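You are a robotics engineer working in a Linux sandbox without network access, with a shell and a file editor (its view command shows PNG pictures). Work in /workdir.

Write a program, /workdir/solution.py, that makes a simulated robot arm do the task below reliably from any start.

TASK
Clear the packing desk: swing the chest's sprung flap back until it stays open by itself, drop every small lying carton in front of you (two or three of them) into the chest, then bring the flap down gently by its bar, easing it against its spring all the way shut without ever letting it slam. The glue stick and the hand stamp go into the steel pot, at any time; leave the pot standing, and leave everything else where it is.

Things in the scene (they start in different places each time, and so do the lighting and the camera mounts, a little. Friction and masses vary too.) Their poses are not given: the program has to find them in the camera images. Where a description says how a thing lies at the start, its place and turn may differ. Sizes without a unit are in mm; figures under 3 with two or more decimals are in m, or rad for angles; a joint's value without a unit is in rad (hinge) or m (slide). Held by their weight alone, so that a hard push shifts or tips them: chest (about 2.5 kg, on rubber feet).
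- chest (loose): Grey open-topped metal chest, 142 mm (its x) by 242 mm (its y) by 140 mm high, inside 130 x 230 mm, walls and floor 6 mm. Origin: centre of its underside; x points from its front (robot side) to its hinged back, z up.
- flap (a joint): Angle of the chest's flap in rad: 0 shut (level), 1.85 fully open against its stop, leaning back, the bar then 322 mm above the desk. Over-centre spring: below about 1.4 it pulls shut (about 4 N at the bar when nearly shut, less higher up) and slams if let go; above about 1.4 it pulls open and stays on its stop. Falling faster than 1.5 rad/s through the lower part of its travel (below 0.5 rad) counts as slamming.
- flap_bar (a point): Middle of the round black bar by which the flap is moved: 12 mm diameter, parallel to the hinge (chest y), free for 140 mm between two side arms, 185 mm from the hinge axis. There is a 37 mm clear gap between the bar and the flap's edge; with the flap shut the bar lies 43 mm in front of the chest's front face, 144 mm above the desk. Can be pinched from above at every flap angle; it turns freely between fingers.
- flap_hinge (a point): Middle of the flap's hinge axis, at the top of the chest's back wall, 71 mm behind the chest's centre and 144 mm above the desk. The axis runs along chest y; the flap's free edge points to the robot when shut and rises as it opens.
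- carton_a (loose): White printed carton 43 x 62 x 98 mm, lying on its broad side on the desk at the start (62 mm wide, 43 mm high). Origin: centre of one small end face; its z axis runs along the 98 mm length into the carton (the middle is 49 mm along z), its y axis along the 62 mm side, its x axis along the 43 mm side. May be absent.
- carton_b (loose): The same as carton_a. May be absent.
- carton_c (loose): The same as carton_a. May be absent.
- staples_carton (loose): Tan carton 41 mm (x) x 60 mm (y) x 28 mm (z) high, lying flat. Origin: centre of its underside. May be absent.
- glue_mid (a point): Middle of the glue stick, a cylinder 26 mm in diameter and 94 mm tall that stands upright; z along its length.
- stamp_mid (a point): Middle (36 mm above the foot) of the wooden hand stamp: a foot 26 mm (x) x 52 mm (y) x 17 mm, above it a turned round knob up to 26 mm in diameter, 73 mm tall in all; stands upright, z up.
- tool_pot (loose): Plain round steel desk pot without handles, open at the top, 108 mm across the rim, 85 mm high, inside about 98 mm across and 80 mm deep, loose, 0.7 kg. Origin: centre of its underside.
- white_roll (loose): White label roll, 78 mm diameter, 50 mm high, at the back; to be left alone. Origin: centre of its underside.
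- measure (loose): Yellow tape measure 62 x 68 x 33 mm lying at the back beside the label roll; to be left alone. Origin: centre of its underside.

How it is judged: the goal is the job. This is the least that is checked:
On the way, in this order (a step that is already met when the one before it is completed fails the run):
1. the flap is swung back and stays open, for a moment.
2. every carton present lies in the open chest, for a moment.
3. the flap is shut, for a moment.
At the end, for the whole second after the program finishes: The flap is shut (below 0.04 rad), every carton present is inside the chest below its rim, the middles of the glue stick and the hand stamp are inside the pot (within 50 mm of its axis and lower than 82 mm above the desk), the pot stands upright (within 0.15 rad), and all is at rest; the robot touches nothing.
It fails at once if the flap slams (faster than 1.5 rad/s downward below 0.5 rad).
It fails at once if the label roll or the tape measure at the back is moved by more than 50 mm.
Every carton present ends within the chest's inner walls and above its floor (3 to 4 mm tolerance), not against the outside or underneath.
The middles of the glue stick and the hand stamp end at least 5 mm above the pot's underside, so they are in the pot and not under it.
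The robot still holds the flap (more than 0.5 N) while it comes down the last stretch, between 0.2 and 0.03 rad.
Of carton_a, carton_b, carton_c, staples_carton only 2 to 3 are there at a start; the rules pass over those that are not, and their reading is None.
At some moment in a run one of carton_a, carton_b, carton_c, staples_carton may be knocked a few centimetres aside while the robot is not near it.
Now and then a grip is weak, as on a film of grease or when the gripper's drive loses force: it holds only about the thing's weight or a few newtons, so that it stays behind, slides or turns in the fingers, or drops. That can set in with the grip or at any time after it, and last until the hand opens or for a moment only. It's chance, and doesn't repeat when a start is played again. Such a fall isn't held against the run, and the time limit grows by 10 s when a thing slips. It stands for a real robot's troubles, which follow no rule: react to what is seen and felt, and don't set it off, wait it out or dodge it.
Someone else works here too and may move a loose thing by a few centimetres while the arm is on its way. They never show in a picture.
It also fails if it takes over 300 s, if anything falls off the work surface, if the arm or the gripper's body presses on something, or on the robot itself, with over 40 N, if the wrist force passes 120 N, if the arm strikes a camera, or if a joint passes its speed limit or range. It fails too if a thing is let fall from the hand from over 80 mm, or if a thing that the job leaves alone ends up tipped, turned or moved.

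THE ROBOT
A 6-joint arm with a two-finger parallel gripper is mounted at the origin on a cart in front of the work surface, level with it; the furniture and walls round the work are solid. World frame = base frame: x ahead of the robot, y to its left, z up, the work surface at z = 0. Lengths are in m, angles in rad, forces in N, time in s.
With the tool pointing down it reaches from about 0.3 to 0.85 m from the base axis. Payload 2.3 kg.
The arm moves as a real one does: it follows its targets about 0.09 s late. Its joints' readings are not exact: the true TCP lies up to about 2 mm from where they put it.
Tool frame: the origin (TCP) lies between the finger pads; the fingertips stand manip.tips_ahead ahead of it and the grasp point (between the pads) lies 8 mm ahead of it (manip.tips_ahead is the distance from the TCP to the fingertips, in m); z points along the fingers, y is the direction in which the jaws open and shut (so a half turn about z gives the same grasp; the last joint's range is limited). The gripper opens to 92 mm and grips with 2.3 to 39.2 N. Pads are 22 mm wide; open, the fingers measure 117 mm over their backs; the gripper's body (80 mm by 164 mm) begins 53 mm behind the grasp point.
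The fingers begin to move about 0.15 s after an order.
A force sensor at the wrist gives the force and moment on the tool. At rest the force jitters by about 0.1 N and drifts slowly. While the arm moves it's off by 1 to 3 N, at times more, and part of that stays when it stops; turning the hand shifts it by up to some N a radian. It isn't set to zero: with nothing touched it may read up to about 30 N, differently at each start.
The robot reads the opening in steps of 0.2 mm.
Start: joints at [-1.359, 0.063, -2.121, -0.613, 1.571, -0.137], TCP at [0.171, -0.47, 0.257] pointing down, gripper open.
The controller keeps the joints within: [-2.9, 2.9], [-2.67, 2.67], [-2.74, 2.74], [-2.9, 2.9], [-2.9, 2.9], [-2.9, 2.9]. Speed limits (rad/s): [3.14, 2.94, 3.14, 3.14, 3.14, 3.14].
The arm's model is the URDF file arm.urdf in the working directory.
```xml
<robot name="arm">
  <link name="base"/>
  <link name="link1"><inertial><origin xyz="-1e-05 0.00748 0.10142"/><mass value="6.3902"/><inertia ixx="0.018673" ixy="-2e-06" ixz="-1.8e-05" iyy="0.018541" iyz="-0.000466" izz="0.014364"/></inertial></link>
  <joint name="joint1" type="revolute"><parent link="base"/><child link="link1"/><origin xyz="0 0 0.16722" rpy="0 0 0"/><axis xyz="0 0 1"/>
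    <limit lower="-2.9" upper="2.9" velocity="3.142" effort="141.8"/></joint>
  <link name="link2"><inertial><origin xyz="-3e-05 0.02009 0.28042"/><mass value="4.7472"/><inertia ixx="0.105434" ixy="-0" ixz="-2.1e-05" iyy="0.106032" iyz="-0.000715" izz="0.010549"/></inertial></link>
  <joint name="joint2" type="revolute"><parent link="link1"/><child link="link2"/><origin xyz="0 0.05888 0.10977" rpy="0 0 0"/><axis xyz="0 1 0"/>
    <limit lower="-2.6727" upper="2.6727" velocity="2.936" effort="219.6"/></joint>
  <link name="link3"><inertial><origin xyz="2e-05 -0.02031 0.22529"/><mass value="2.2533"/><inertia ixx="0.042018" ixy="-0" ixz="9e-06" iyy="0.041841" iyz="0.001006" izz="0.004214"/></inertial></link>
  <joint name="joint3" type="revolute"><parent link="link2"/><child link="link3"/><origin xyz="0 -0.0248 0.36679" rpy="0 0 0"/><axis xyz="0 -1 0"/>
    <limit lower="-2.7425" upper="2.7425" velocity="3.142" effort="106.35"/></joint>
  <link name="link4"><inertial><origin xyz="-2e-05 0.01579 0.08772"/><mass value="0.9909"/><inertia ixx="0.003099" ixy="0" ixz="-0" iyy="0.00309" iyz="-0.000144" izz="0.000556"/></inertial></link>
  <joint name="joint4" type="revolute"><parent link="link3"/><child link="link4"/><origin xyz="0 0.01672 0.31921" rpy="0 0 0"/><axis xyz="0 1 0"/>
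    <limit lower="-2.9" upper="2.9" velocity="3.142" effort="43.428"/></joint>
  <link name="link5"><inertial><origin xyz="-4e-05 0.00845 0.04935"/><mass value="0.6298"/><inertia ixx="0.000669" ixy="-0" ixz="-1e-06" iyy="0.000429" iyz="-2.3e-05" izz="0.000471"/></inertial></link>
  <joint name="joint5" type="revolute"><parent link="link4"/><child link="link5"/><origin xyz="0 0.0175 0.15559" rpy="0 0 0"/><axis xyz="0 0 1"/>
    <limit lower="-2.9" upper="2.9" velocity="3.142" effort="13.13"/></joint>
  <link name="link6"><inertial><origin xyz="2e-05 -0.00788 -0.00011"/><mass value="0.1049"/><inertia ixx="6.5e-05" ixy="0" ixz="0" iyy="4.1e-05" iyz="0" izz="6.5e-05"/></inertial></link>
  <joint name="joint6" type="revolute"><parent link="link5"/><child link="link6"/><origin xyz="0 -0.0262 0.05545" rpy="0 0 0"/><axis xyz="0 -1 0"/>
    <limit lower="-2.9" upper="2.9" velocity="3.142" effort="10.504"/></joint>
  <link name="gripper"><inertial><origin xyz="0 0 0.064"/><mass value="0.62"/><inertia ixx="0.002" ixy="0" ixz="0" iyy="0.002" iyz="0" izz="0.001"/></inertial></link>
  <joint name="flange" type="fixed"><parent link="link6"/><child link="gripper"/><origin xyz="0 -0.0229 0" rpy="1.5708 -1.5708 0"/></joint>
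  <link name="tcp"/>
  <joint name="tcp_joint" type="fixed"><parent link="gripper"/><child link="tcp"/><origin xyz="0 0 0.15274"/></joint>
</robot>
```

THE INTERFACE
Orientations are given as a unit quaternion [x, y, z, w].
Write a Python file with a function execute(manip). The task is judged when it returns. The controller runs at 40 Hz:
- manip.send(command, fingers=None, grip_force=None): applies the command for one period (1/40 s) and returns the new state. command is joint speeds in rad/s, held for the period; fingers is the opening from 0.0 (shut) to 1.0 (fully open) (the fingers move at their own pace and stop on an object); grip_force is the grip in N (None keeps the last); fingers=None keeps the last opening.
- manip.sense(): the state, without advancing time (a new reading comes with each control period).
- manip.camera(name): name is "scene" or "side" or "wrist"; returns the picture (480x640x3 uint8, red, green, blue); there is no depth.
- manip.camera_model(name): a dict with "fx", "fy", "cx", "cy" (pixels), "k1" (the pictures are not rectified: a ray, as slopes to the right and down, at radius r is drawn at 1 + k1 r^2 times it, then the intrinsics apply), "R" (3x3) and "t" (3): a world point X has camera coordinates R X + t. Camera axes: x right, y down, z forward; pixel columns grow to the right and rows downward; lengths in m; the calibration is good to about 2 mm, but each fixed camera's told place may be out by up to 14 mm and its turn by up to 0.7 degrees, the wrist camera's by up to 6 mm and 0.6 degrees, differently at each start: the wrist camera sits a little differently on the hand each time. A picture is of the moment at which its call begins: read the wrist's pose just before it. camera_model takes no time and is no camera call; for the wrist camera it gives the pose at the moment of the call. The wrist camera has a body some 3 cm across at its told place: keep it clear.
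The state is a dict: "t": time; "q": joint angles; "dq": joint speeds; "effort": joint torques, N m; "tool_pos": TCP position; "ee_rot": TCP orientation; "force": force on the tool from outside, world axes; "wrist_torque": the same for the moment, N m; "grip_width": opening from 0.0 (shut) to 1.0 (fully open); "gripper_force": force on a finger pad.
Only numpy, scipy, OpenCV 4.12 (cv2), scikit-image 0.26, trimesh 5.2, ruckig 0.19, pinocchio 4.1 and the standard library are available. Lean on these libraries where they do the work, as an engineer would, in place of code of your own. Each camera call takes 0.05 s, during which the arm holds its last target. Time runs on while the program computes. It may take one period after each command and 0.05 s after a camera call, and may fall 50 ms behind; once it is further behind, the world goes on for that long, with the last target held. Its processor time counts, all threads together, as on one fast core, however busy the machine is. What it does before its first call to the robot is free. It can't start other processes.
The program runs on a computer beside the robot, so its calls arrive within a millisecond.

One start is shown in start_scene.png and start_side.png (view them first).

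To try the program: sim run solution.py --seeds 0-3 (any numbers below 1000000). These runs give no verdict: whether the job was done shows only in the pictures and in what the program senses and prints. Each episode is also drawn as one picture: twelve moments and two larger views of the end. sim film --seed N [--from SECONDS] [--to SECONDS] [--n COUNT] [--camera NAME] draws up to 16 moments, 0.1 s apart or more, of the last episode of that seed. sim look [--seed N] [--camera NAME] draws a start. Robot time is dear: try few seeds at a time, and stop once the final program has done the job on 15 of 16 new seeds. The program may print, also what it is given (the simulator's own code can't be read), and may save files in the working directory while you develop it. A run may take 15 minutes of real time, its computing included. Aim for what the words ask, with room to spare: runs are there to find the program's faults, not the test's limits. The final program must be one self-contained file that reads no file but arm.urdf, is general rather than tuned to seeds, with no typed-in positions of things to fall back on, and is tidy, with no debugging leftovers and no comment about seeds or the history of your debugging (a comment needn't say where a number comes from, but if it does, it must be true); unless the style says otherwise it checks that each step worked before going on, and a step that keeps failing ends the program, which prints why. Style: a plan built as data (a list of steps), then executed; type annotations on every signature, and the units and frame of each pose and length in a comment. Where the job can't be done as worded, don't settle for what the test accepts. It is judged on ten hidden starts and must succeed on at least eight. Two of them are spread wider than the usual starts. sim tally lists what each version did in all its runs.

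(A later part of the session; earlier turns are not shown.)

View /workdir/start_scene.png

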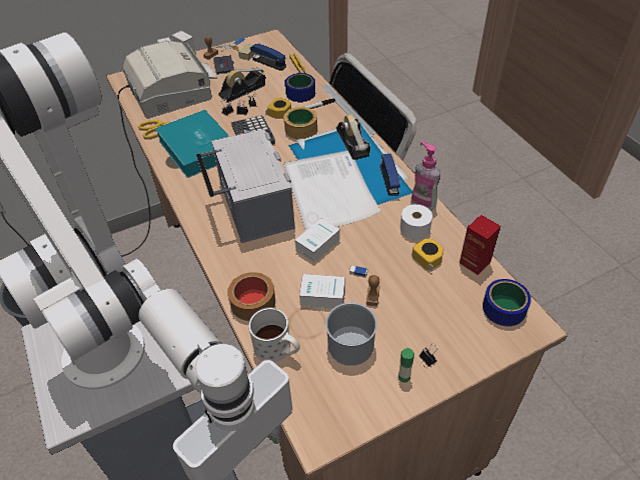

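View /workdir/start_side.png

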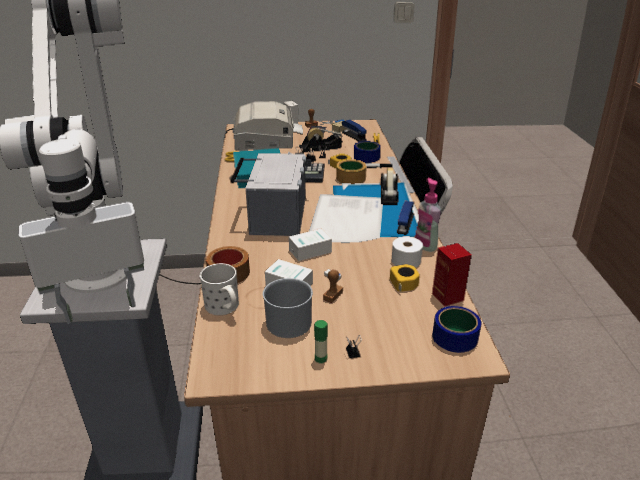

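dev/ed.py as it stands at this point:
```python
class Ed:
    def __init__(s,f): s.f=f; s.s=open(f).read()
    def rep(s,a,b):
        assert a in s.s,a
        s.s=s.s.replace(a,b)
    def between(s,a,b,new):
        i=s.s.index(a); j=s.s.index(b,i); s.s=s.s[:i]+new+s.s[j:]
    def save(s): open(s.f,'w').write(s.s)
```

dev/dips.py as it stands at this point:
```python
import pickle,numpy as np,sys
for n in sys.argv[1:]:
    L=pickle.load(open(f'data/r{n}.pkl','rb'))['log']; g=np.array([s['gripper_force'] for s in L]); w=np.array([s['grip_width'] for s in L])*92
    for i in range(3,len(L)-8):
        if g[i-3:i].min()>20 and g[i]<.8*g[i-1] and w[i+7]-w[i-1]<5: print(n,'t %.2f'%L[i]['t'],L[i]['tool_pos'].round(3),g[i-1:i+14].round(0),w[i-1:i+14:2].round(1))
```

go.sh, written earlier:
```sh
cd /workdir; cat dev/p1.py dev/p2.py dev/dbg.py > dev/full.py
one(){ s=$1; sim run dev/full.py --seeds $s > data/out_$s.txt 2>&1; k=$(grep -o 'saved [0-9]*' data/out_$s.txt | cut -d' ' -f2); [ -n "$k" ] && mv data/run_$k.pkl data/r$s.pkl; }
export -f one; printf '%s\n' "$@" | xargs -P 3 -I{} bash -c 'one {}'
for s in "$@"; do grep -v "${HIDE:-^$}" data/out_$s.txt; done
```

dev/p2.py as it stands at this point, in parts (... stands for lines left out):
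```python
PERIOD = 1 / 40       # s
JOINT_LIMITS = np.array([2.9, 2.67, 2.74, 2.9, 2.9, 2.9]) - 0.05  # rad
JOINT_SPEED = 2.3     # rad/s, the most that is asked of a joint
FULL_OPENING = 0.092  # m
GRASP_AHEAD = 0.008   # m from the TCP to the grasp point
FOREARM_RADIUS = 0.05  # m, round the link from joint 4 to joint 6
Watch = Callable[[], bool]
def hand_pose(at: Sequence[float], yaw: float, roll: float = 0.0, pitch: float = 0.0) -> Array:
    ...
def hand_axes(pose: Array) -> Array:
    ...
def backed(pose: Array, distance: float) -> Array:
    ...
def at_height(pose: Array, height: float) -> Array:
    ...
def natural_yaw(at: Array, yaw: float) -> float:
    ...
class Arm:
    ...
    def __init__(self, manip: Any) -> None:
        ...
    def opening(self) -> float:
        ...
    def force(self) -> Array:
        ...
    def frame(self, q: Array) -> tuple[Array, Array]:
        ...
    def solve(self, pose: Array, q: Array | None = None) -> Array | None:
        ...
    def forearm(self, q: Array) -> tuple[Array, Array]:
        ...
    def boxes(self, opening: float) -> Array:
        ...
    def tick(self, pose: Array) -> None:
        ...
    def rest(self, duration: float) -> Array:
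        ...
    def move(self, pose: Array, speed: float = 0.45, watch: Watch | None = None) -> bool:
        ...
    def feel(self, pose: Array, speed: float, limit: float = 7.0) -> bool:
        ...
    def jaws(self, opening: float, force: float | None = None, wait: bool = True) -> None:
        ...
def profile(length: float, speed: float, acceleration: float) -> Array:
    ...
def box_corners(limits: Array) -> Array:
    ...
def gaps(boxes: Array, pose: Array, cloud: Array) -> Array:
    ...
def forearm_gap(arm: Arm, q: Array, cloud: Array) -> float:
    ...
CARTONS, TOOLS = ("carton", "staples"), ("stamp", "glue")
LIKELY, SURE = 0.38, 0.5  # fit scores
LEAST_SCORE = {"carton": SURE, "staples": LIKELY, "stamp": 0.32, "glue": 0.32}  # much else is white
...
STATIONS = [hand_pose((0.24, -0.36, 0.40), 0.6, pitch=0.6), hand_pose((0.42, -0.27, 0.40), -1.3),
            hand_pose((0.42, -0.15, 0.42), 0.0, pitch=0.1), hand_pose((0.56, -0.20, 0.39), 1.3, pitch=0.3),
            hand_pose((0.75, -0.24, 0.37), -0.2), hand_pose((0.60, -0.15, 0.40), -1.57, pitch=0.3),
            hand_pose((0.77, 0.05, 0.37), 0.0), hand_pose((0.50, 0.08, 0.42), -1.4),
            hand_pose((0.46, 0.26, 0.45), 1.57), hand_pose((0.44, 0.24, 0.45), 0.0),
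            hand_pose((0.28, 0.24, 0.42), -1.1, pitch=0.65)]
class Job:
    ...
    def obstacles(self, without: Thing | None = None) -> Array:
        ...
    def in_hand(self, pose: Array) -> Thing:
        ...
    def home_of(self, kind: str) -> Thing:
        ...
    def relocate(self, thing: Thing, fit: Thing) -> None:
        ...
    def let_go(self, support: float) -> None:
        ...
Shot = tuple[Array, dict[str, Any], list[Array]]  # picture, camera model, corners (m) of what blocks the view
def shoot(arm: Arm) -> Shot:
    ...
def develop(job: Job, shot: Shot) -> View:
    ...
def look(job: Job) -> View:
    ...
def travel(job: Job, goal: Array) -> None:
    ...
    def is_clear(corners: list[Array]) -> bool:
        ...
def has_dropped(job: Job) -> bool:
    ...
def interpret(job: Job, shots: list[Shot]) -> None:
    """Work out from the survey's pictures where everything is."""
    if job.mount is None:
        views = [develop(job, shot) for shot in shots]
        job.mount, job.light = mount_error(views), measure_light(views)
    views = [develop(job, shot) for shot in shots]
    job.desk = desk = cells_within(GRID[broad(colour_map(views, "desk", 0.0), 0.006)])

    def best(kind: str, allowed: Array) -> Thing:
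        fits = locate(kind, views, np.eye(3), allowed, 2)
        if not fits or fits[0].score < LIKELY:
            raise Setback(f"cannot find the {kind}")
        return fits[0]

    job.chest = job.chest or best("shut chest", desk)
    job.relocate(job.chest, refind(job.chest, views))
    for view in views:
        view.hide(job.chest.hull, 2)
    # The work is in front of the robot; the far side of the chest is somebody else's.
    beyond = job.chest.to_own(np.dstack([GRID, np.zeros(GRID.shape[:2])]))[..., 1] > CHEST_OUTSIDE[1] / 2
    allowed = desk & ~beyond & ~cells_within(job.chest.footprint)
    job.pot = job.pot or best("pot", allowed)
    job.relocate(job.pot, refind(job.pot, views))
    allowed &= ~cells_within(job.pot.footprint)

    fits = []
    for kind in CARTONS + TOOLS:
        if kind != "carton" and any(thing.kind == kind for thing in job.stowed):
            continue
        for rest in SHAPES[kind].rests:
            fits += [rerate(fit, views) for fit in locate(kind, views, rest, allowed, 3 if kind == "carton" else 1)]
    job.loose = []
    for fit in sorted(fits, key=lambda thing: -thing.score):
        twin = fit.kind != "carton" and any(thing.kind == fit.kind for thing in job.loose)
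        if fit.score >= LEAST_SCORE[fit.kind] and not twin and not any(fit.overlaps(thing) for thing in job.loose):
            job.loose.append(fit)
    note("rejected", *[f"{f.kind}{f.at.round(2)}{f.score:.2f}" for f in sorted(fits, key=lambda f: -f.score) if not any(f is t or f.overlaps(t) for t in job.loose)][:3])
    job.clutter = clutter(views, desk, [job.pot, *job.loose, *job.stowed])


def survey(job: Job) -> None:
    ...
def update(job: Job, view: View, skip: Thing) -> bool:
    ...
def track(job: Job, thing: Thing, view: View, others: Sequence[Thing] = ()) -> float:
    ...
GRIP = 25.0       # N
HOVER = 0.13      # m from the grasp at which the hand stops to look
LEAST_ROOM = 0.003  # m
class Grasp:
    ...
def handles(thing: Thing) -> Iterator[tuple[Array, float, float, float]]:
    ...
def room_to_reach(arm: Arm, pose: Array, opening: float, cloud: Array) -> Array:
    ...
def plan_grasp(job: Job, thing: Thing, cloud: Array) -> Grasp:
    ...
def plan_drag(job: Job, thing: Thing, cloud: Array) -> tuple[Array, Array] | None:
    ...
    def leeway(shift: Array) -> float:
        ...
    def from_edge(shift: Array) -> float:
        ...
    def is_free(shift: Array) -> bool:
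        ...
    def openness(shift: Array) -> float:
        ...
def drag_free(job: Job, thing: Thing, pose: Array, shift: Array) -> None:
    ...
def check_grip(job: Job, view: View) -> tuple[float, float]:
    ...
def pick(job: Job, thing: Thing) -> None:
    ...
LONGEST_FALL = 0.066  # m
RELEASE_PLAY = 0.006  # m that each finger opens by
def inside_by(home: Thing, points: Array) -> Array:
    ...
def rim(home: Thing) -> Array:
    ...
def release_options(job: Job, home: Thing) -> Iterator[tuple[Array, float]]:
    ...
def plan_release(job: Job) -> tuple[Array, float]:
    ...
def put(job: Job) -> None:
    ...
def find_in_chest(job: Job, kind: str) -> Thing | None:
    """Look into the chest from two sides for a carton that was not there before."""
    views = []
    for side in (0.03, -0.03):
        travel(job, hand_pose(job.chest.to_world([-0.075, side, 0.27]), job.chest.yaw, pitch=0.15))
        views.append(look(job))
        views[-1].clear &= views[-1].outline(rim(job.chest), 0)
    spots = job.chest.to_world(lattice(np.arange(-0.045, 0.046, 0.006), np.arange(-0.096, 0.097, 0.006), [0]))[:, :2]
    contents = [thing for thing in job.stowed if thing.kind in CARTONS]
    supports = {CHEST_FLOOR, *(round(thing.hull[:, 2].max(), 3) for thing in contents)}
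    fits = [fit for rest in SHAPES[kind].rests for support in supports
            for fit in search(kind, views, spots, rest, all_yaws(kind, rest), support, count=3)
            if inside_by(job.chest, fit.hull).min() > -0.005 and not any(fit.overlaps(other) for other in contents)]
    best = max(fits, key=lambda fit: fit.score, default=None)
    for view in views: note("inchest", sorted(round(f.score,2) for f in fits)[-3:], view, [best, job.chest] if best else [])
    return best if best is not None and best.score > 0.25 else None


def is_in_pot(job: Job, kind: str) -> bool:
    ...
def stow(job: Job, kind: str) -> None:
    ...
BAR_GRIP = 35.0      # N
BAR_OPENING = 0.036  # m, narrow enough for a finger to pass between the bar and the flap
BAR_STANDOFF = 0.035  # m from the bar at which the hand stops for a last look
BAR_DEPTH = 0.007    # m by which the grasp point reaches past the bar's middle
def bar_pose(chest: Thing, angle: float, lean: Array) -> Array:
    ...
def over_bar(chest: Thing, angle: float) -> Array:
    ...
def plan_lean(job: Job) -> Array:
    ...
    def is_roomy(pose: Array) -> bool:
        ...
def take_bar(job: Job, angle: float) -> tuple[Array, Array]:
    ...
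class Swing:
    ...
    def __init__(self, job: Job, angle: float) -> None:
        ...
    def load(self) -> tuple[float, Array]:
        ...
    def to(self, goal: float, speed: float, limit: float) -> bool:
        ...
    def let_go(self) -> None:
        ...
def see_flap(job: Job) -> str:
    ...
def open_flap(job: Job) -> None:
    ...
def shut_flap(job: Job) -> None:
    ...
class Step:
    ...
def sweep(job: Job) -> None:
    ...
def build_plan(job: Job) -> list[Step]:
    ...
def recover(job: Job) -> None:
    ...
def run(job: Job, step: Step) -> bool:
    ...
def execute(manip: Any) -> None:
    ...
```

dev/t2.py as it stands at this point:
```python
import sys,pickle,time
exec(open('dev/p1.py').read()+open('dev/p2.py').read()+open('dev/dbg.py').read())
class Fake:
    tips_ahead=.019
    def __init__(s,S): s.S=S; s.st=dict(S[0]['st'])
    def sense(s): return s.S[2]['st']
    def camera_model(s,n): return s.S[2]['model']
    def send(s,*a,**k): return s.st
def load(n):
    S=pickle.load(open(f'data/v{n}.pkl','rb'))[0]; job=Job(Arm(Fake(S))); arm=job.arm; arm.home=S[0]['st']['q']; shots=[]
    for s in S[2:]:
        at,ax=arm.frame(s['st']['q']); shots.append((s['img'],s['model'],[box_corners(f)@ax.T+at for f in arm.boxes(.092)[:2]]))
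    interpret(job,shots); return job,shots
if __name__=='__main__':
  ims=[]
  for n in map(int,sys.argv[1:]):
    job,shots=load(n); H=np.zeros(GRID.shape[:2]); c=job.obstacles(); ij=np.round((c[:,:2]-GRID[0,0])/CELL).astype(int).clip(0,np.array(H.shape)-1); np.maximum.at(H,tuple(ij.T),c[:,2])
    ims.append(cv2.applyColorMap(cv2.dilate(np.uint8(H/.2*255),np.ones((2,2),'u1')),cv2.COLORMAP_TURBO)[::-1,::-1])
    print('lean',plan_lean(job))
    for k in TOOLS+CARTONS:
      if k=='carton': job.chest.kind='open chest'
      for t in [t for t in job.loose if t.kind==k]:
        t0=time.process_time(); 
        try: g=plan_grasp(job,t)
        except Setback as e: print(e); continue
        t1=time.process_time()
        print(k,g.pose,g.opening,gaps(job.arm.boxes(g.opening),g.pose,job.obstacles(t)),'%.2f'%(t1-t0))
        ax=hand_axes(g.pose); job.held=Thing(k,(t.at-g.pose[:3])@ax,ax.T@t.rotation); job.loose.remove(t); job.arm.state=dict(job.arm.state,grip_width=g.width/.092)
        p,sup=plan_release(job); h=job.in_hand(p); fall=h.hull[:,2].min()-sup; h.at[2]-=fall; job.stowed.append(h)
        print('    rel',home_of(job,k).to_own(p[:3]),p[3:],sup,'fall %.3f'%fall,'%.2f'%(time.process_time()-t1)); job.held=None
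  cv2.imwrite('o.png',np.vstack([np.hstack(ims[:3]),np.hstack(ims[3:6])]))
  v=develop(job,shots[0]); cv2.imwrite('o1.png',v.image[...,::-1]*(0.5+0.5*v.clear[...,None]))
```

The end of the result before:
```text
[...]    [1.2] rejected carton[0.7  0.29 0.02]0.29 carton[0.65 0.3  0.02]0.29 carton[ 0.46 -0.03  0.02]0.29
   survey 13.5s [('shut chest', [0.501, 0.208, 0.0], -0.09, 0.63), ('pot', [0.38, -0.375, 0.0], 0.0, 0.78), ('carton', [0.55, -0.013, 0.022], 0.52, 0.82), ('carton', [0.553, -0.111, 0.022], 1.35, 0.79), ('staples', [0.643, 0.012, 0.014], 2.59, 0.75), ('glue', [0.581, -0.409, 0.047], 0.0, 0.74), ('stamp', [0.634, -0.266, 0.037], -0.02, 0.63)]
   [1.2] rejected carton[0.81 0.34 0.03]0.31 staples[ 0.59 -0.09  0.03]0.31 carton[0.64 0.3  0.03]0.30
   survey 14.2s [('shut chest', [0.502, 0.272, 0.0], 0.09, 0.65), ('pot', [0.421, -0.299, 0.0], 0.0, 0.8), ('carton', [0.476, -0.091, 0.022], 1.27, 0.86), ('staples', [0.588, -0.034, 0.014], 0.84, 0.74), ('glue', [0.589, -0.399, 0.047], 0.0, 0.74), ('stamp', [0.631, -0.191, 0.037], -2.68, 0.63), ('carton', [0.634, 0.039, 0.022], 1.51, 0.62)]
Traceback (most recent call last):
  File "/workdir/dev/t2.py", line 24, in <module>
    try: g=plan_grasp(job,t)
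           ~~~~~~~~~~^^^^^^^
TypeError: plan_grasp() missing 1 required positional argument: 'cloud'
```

```bash
cd /workdir; python3 - <<'E'
import sys; sys.path.insert(0,'dev')
from ed import Ed
e=Ed('dev/p2.py')
e.between('    def best(kind: str','    for view in views:\n        view.hide(job.chest','''    def find(known: Thing | None, kind: str, allowed: Array) -> Thing:
        fits = locate(kind, views, np.eye(3), allowed, 2) if known is None else [refind(known, views)]
        if not fits or fits[0].score < LIKELY:
            raise Setback(f"cannot find the {kind}")
        if known is not None:
            job.relocate(known, fits[0])
        return known or fits[0]

    job.chest = find(job.chest, "shut chest", desk)
''')
e.between('    job.pot = job.pot or','    allowed &= ~','''    job.pot = find(job.pot, "pot", allowed)
''')
e.save()
E
sed -i 's/plan_grasp(job,t)/plan_grasp(job,t,thin(job.obstacles(t),.005))/; s/home_of(job,k)/job.home_of(k)/' dev/t2.py; OMP_NUM_THREADS=1 python3 dev/t2.py 8 9 11 12 16 18 2>&1| grep 'rel'; export HIDE='track\|inpot\|rejected\|inchest\|grip 0\|plan\|done$\|drawn\|1 run\|printed'; bash dev/go.sh 100 101 102 103 104 105; python3 dev/dips.py 100 101 102 103 104 105
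```

```text
    rel [ 0.0147 -0.0104  0.071 ] [-0.6165  0.      0.    ] 0.005 fall 0.005 0.04
    rel [-0.01    0.0218  0.101 ] [-0.6165  0.      0.    ] 0.005 fall 0.014 0.04
    rel [-0.0039  0.048   0.0977] [0.09 0.   0.1 ] 0.006 fall 0.056 0.02
    rel [-0.0039 -0.048   0.0977] [0.09 0.   0.1 ] 0.006 fall 0.056 0.02
    rel [-0.0032  0.      0.0813] [0.09 0.   0.1 ] 0.05734589458442064 fall 0.005 0.03
    rel [ 0.015 -0.01   0.071] [-0.5864  0.      0.    ] 0.005 fall 0.005 0.02
    rel [-0.0107  0.0215  0.101 ] [-0.5864  0.      0.    ] 0.005 fall 0.014 0.02
    rel [-0.0159  0.048   0.0965] [0.0853 0.     0.1   ] 0.006 fall 0.056 0.01
    rel [ 0.008  -0.048   0.1049] [0.0853 0.     0.1   ] 0.006 fall 0.062 0.02
    rel [-0.0079  0.048   0.1005] [0.0853 0.     0.1   ] 0.056122935230497 fall 0.005 0.02
    rel [ 0.0142 -0.0111  0.071 ] [-0.6623  0.      0.    ] 0.005 fall 0.005 0.02
    rel [-0.009   0.0222  0.101 ] [-0.6623  0.      0.    ] 0.005 fall 0.014 0.02
    rel [-0.0084  0.048   0.0973] [-0.1353  0.      0.1   ] 0.006 fall 0.038 0.01
    rel [-0.0039 -0.048   0.0977] [-0.1353  0.      0.1   ] 0.006 fall 0.056 0.01
    rel [-0.0032 -0.048   0.0963] [-0.1353  0.      0.1   ] 0.05734589458442062 fall 0.020 0.03
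    rel [ 0.0128 -0.0127  0.071 ] [-0.78  0.    0.  ] 0.005 fall 0.005 0.02
    rel [-0.0063  0.0231  0.101 ] [-0.78  0.    0.  ] 0.005 fall 0.014 0.03
    rel [-0.0175  0.048   0.0978] [-0.0947  0.      0.1   ] 0.006 fall 0.050 0.02
    rel [-0.0039 -0.048   0.0977] [-0.0947  0.      0.1   ] 0.006 fall 0.056 0.02
    rel [-0.0032 -0.02    0.0873] [-0.0947  0.      0.1   ] 0.05734589458442064 fall 0.011 0.05
    rel [ 0.0131 -0.0123  0.071 ] [-0.7543  0.      0.    ] 0.005 fall 0.005 0.04
    rel [-0.0069  0.023   0.101 ] [-0.7543  0.      0.    ] 0.005 fall 0.014 0.03
    rel [-0.0039  0.048   0.0977] [-0.0447  0.      0.1   ] 0.006 fall 0.056 0.02
    rel [-0.0063 -0.048   0.0989] [-0.0447  0.      0.1   ] 0.006 fall 0.047 0.02
    rel [-0.0025  0.048   0.0965] [-0.0447  0.      0.1   ] 0.056122935230496995 fall 0.020 0.04
    rel [ 0.014  -0.0113  0.071 ] [-0.6816  0.      0.    ] 0.005 fall 0.005 0.03
    rel [-0.0086  0.0224  0.101 ] [-0.6816  0.      0.    ] 0.005 fall 0.014 0.03
    rel [-0.0039  0.048   0.0977] [-0.12  0.    0.1 ] 0.006 fall 0.056 0.01
    rel [-0.0058 -0.02    0.0706] [-0.12  0.    0.1 ] 0.006 fall 0.032 0.03
seed 100: ran (168.6 s, 17.25 s of it while the program computed)
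  peaks (forces smoothed over 0.04 s; joint_speed as a share of its limit): {'wrist_N': 13.18, 'joint_speed': 0.71}; upsets: ['carton_c knocked at 8.7 s']
       survey 14.8s [('shut chest', [0.498, 0.209, 0.0], -0.14, 0.64), ('pot', [0.391, -0.297, 0.0], 0.0, 0.79), ('carton', [0.643, -0.005, 0.022], 0.82, 0.83), ('carton', [0.524, -0.003, 0.022], 0.48, 0.77), ('glue', [0.602, -0.36, 0.047], 0.0, 0.72), ('stamp', [0.481, -0.256, 0.037], -2.49, 0.61)]
     54.7 s  put the glue into the pot, try 1: the glue slipped in the fingers
       [71.7] flap [0.283 0.658]
       [74.4] lean [-0.8 -0.3]
       [86.6] flap [0.739 0.452]
       survey 4.7s [('open chest', [0.498, 0.208, 0.0], -0.14, 0.69), ('pot', [0.392, -0.297, 0.0], 0.0, 0.64)]
       [149.9] flap [0.732 0.453]
       [151.9] lean [-0.8 -0.3]
       [161.8] shut 0.002 [ 0.001 -0.002 -0.001]
       [167.0] flap [0.304 0.672]
    The desk is clear and the flap is shut.
    saved 1116835
seed 101: ran (176.02 s, 18.49 s of it while the program computed)
  peaks (forces smoothed over 0.04 s; joint_speed as a share of its limit): {'wrist_N': 12.39, 'joint_speed': 0.69}; upsets: ['carton_b knocked at 32.5 s']
       survey 14.5s [('shut chest', [0.433, 0.295, 0.0], 0.03, 0.64), ('pot', [0.343, -0.353, 0.0], 0.0, 0.76), ('carton', [0.445, -0.087, 0.022], 1.11, 0.85), ('staples', [0.694, -0.17, 0.014], 0.42, 0.71), ('glue', [0.632, -0.252, 0.047], 0.0, 0.7), ('stamp', [0.583, -0.182, 0.037], 0.25, 0.66)]
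       [65.9] flap [0.227 0.679]
       [68.6] lean [-0.8 -0.3]
       [80.8] flap [0.76  0.546]
       survey 4.9s [('open chest', [0.433, 0.295, 0.0], 0.03, 0.71), ('pot', [0.343, -0.353, 0.0], 0.0, 0.68)]
       [157.2] flap [0.759 0.556]
       [159.4] lean [-0.8 -0.3]
       [169.2] shut 0.006 [ 0.001  0.    -0.001]
       [174.4] flap [0.215 0.676]
    The desk is clear and the flap is shut.
    saved 983501
seed 102: ran (189.17 s, 15.6 s of it while the program computed)
  peaks (forces smoothed over 0.04 s; joint_speed as a share of its limit): {'wrist_N': 12.4, 'joint_speed': 0.72}; upsets: ['carton_b knocked at 11.6 s', 'carton_a was moved 26 mm at 31.8 s']
       survey 14.6s [('shut chest', [0.482, 0.25, 0.0], -0.06, 0.61), ('pot', [0.414, -0.297, 0.0], 0.0, 0.76), ('carton', [0.637, -0.119, 0.022], 1.39, 0.78), ('staples', [0.537, -0.158, 0.014], 1.7, 0.66), ('glue', [0.531, -0.29, 0.047], 0.0, 0.64), ('carton', [0.586, 0.075, 0.022], 0.49, 0.64), ('stamp', [0.628, -0.253, 0.037], -0.49, 0.61)]
       [60.8] flap [0.289 0.685]
       [65.1] lean [-0.8 -0.3]
       [77.3] flap [0.815 0.544]
       survey 4.9s [('open chest', [0.482, 0.25, 0.0], -0.06, 0.67), ('pot', [0.414, -0.298, 0.0], 0.0, 0.67)]
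       [170.3] flap [0.804 0.502]
       [172.5] lean [-0.8 -0.3]
       [182.4] shut 0.003 [ 0.001  0.    -0.001]
       [187.6] flap [0.307 0.676]
    The desk is clear and the flap is shut.
    saved 964176
seed 103: ran (170.1 s, 16.9 s of it while the program computed)
  peaks (forces smoothed over 0.04 s; joint_speed as a share of its limit): {'wrist_N': 13.07, 'joint_speed': 0.7}; upsets: ['staples_carton knocked at 25.0 s']
       survey 11.7s [('shut chest', [0.493, 0.22, 0.0], 0.11, 0.65), ('pot', [0.394, -0.321, 0.0], 0.0, 0.77), ('carton', [0.505, -0.096, 0.022], -0.02, 0.82), ('staples', [0.511, 0.007, 0.014], 2.72, 0.77), ('glue', [0.579, -0.178, 0.047], 0.0, 0.72), ('stamp', [0.524, -0.32, 0.037], -1.45, 0.63)]
       [62.9] flap [0.262 0.668]
       [65.5] lean [-0.8 -0.6]
       [77.8] flap [0.747 0.437]
       survey 4.8s [('open chest', [0.493, 0.221, 0.0], 0.11, 0.65), ('pot', [0.395, -0.321, 0.0], 0.0, 0.61)]
       [151.1] flap [0.67  0.411]
       [153.3] lean [-0.8 -0.6]
       [163.2] shut 0.002 [ 0.001 -0.    -0.001]
       [168.5] flap [0.264 0.66 ]
    The desk is clear and the flap is shut.
    saved 221968
seed 104: ran (181.78 s, 19.41 s of it while the program computed)
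  peaks (forces smoothed over 0.04 s; joint_speed as a share of its limit): {'wrist_N': 18.1, 'joint_speed': 0.7}; upsets: ['carton_b knocked at 31.0 s']
       survey 13.0s [('shut chest', [0.479, 0.21, 0.0], -0.11, 0.65), ('pot', [0.364, -0.333, 0.0], 0.0, 0.79), ('carton', [0.661, -0.134, 0.022], 2.4, 0.83), ('carton', [0.479, -0.134, 0.022], 1.92, 0.81), ('glue', [0.58, -0.346, 0.047], 0.0, 0.77), ('stamp', [0.616, -0.254, 0.037], 0.4, 0.65)]
     57.1 s  put the glue into the pot, try 1: the glue slipped in the fingers
     65.4 s  put the glue into the pot, try 2: the glue slipped in the fingers
       [82.4] flap [0.331 0.696]
       [85.1] lean [-0.8 -0.6]
       [97.3] flap [0.742 0.458]
       survey 5.7s [('open chest', [0.479, 0.211, 0.0], -0.11, 0.71), ('pot', [0.364, -0.333, 0.0], 0.0, 0.66)]
       [163.1] flap [0.739 0.465]
       [165.3] lean [-0.8 -0.6]
       [175.2] shut 0.0 [ 0.001 -0.001 -0.001]
       [180.2] flap [0.309 0.696]
    The desk is clear and the flap is shut.
    saved 185356
seed 105: ran (162.96 s, 16.46 s of it while the program computed)
  peaks (forces smoothed over 0.04 s; joint_speed as a share of its limit): {'wrist_N': 13.24, 'joint_speed': 0.7}; upsets: ['carton_a knocked at 31.1 s', 'carton_a was moved 29 mm at 82.7 s']
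       survey 12.3s [('shut chest', [0.458, 0.272, 0.0], 0.01, 0.64), ('pot', [0.379, -0.341, 0.0], 0.0, 0.77), ('carton', [0.49, -0.271, 0.022], 0.37, 0.8), ('carton', [0.548, -0.128, 0.022], 2.27, 0.8), ('glue', [0.648, -0.236, 0.047], 0.0, 0.69), ('stamp', [0.688, -0.165, 0.037], -1.34, 0.61)]
       [64.0] flap [0.231 0.657]
       [66.7] lean [-0.8 -0.3]
       [78.9] flap [0.757 0.484]
       survey 5.2s [('open chest', [0.459, 0.271, 0.0], 0.01, 0.73), ('pot', [0.379, -0.341, 0.0], 0.0, 0.62)]
       [144.1] flap [0.772 0.491]
       [146.3] lean [-0.8 -0.3]
       [156.2] shut 0.003 [ 0.     0.    -0.001]
       [161.5] flap [0.246 0.656]
    The desk is clear and the flap is shut.
    saved 399900
100 t 53.25 [ 0.603 -0.361  0.09 ] [25. 14.  6.  4.  3.  3.  3.  3.  3.  3.  3.  3.  3.  3.  3.] [25.9 26.3 26.3 26.3 26.3 26.3 26.3 26.3]
104 t 54.02 [ 0.581 -0.346  0.091] [25. 19.  8.  6.  5.  5.  5.  5.  5.  5.  5.  5.  5.  5.  5.] [25.9 26.1 26.3 26.3 26.3 26.3 26.3 26.3]
104 t 62.32 [ 0.581 -0.346  0.09 ] [25. 19. 10.  8.  8.  8.  8.  8.  8.  8.  8.  8.  8.  8.  8.] [25.9 26.1 26.3 26.3 26.3 26.3 26.3 26.3]
```

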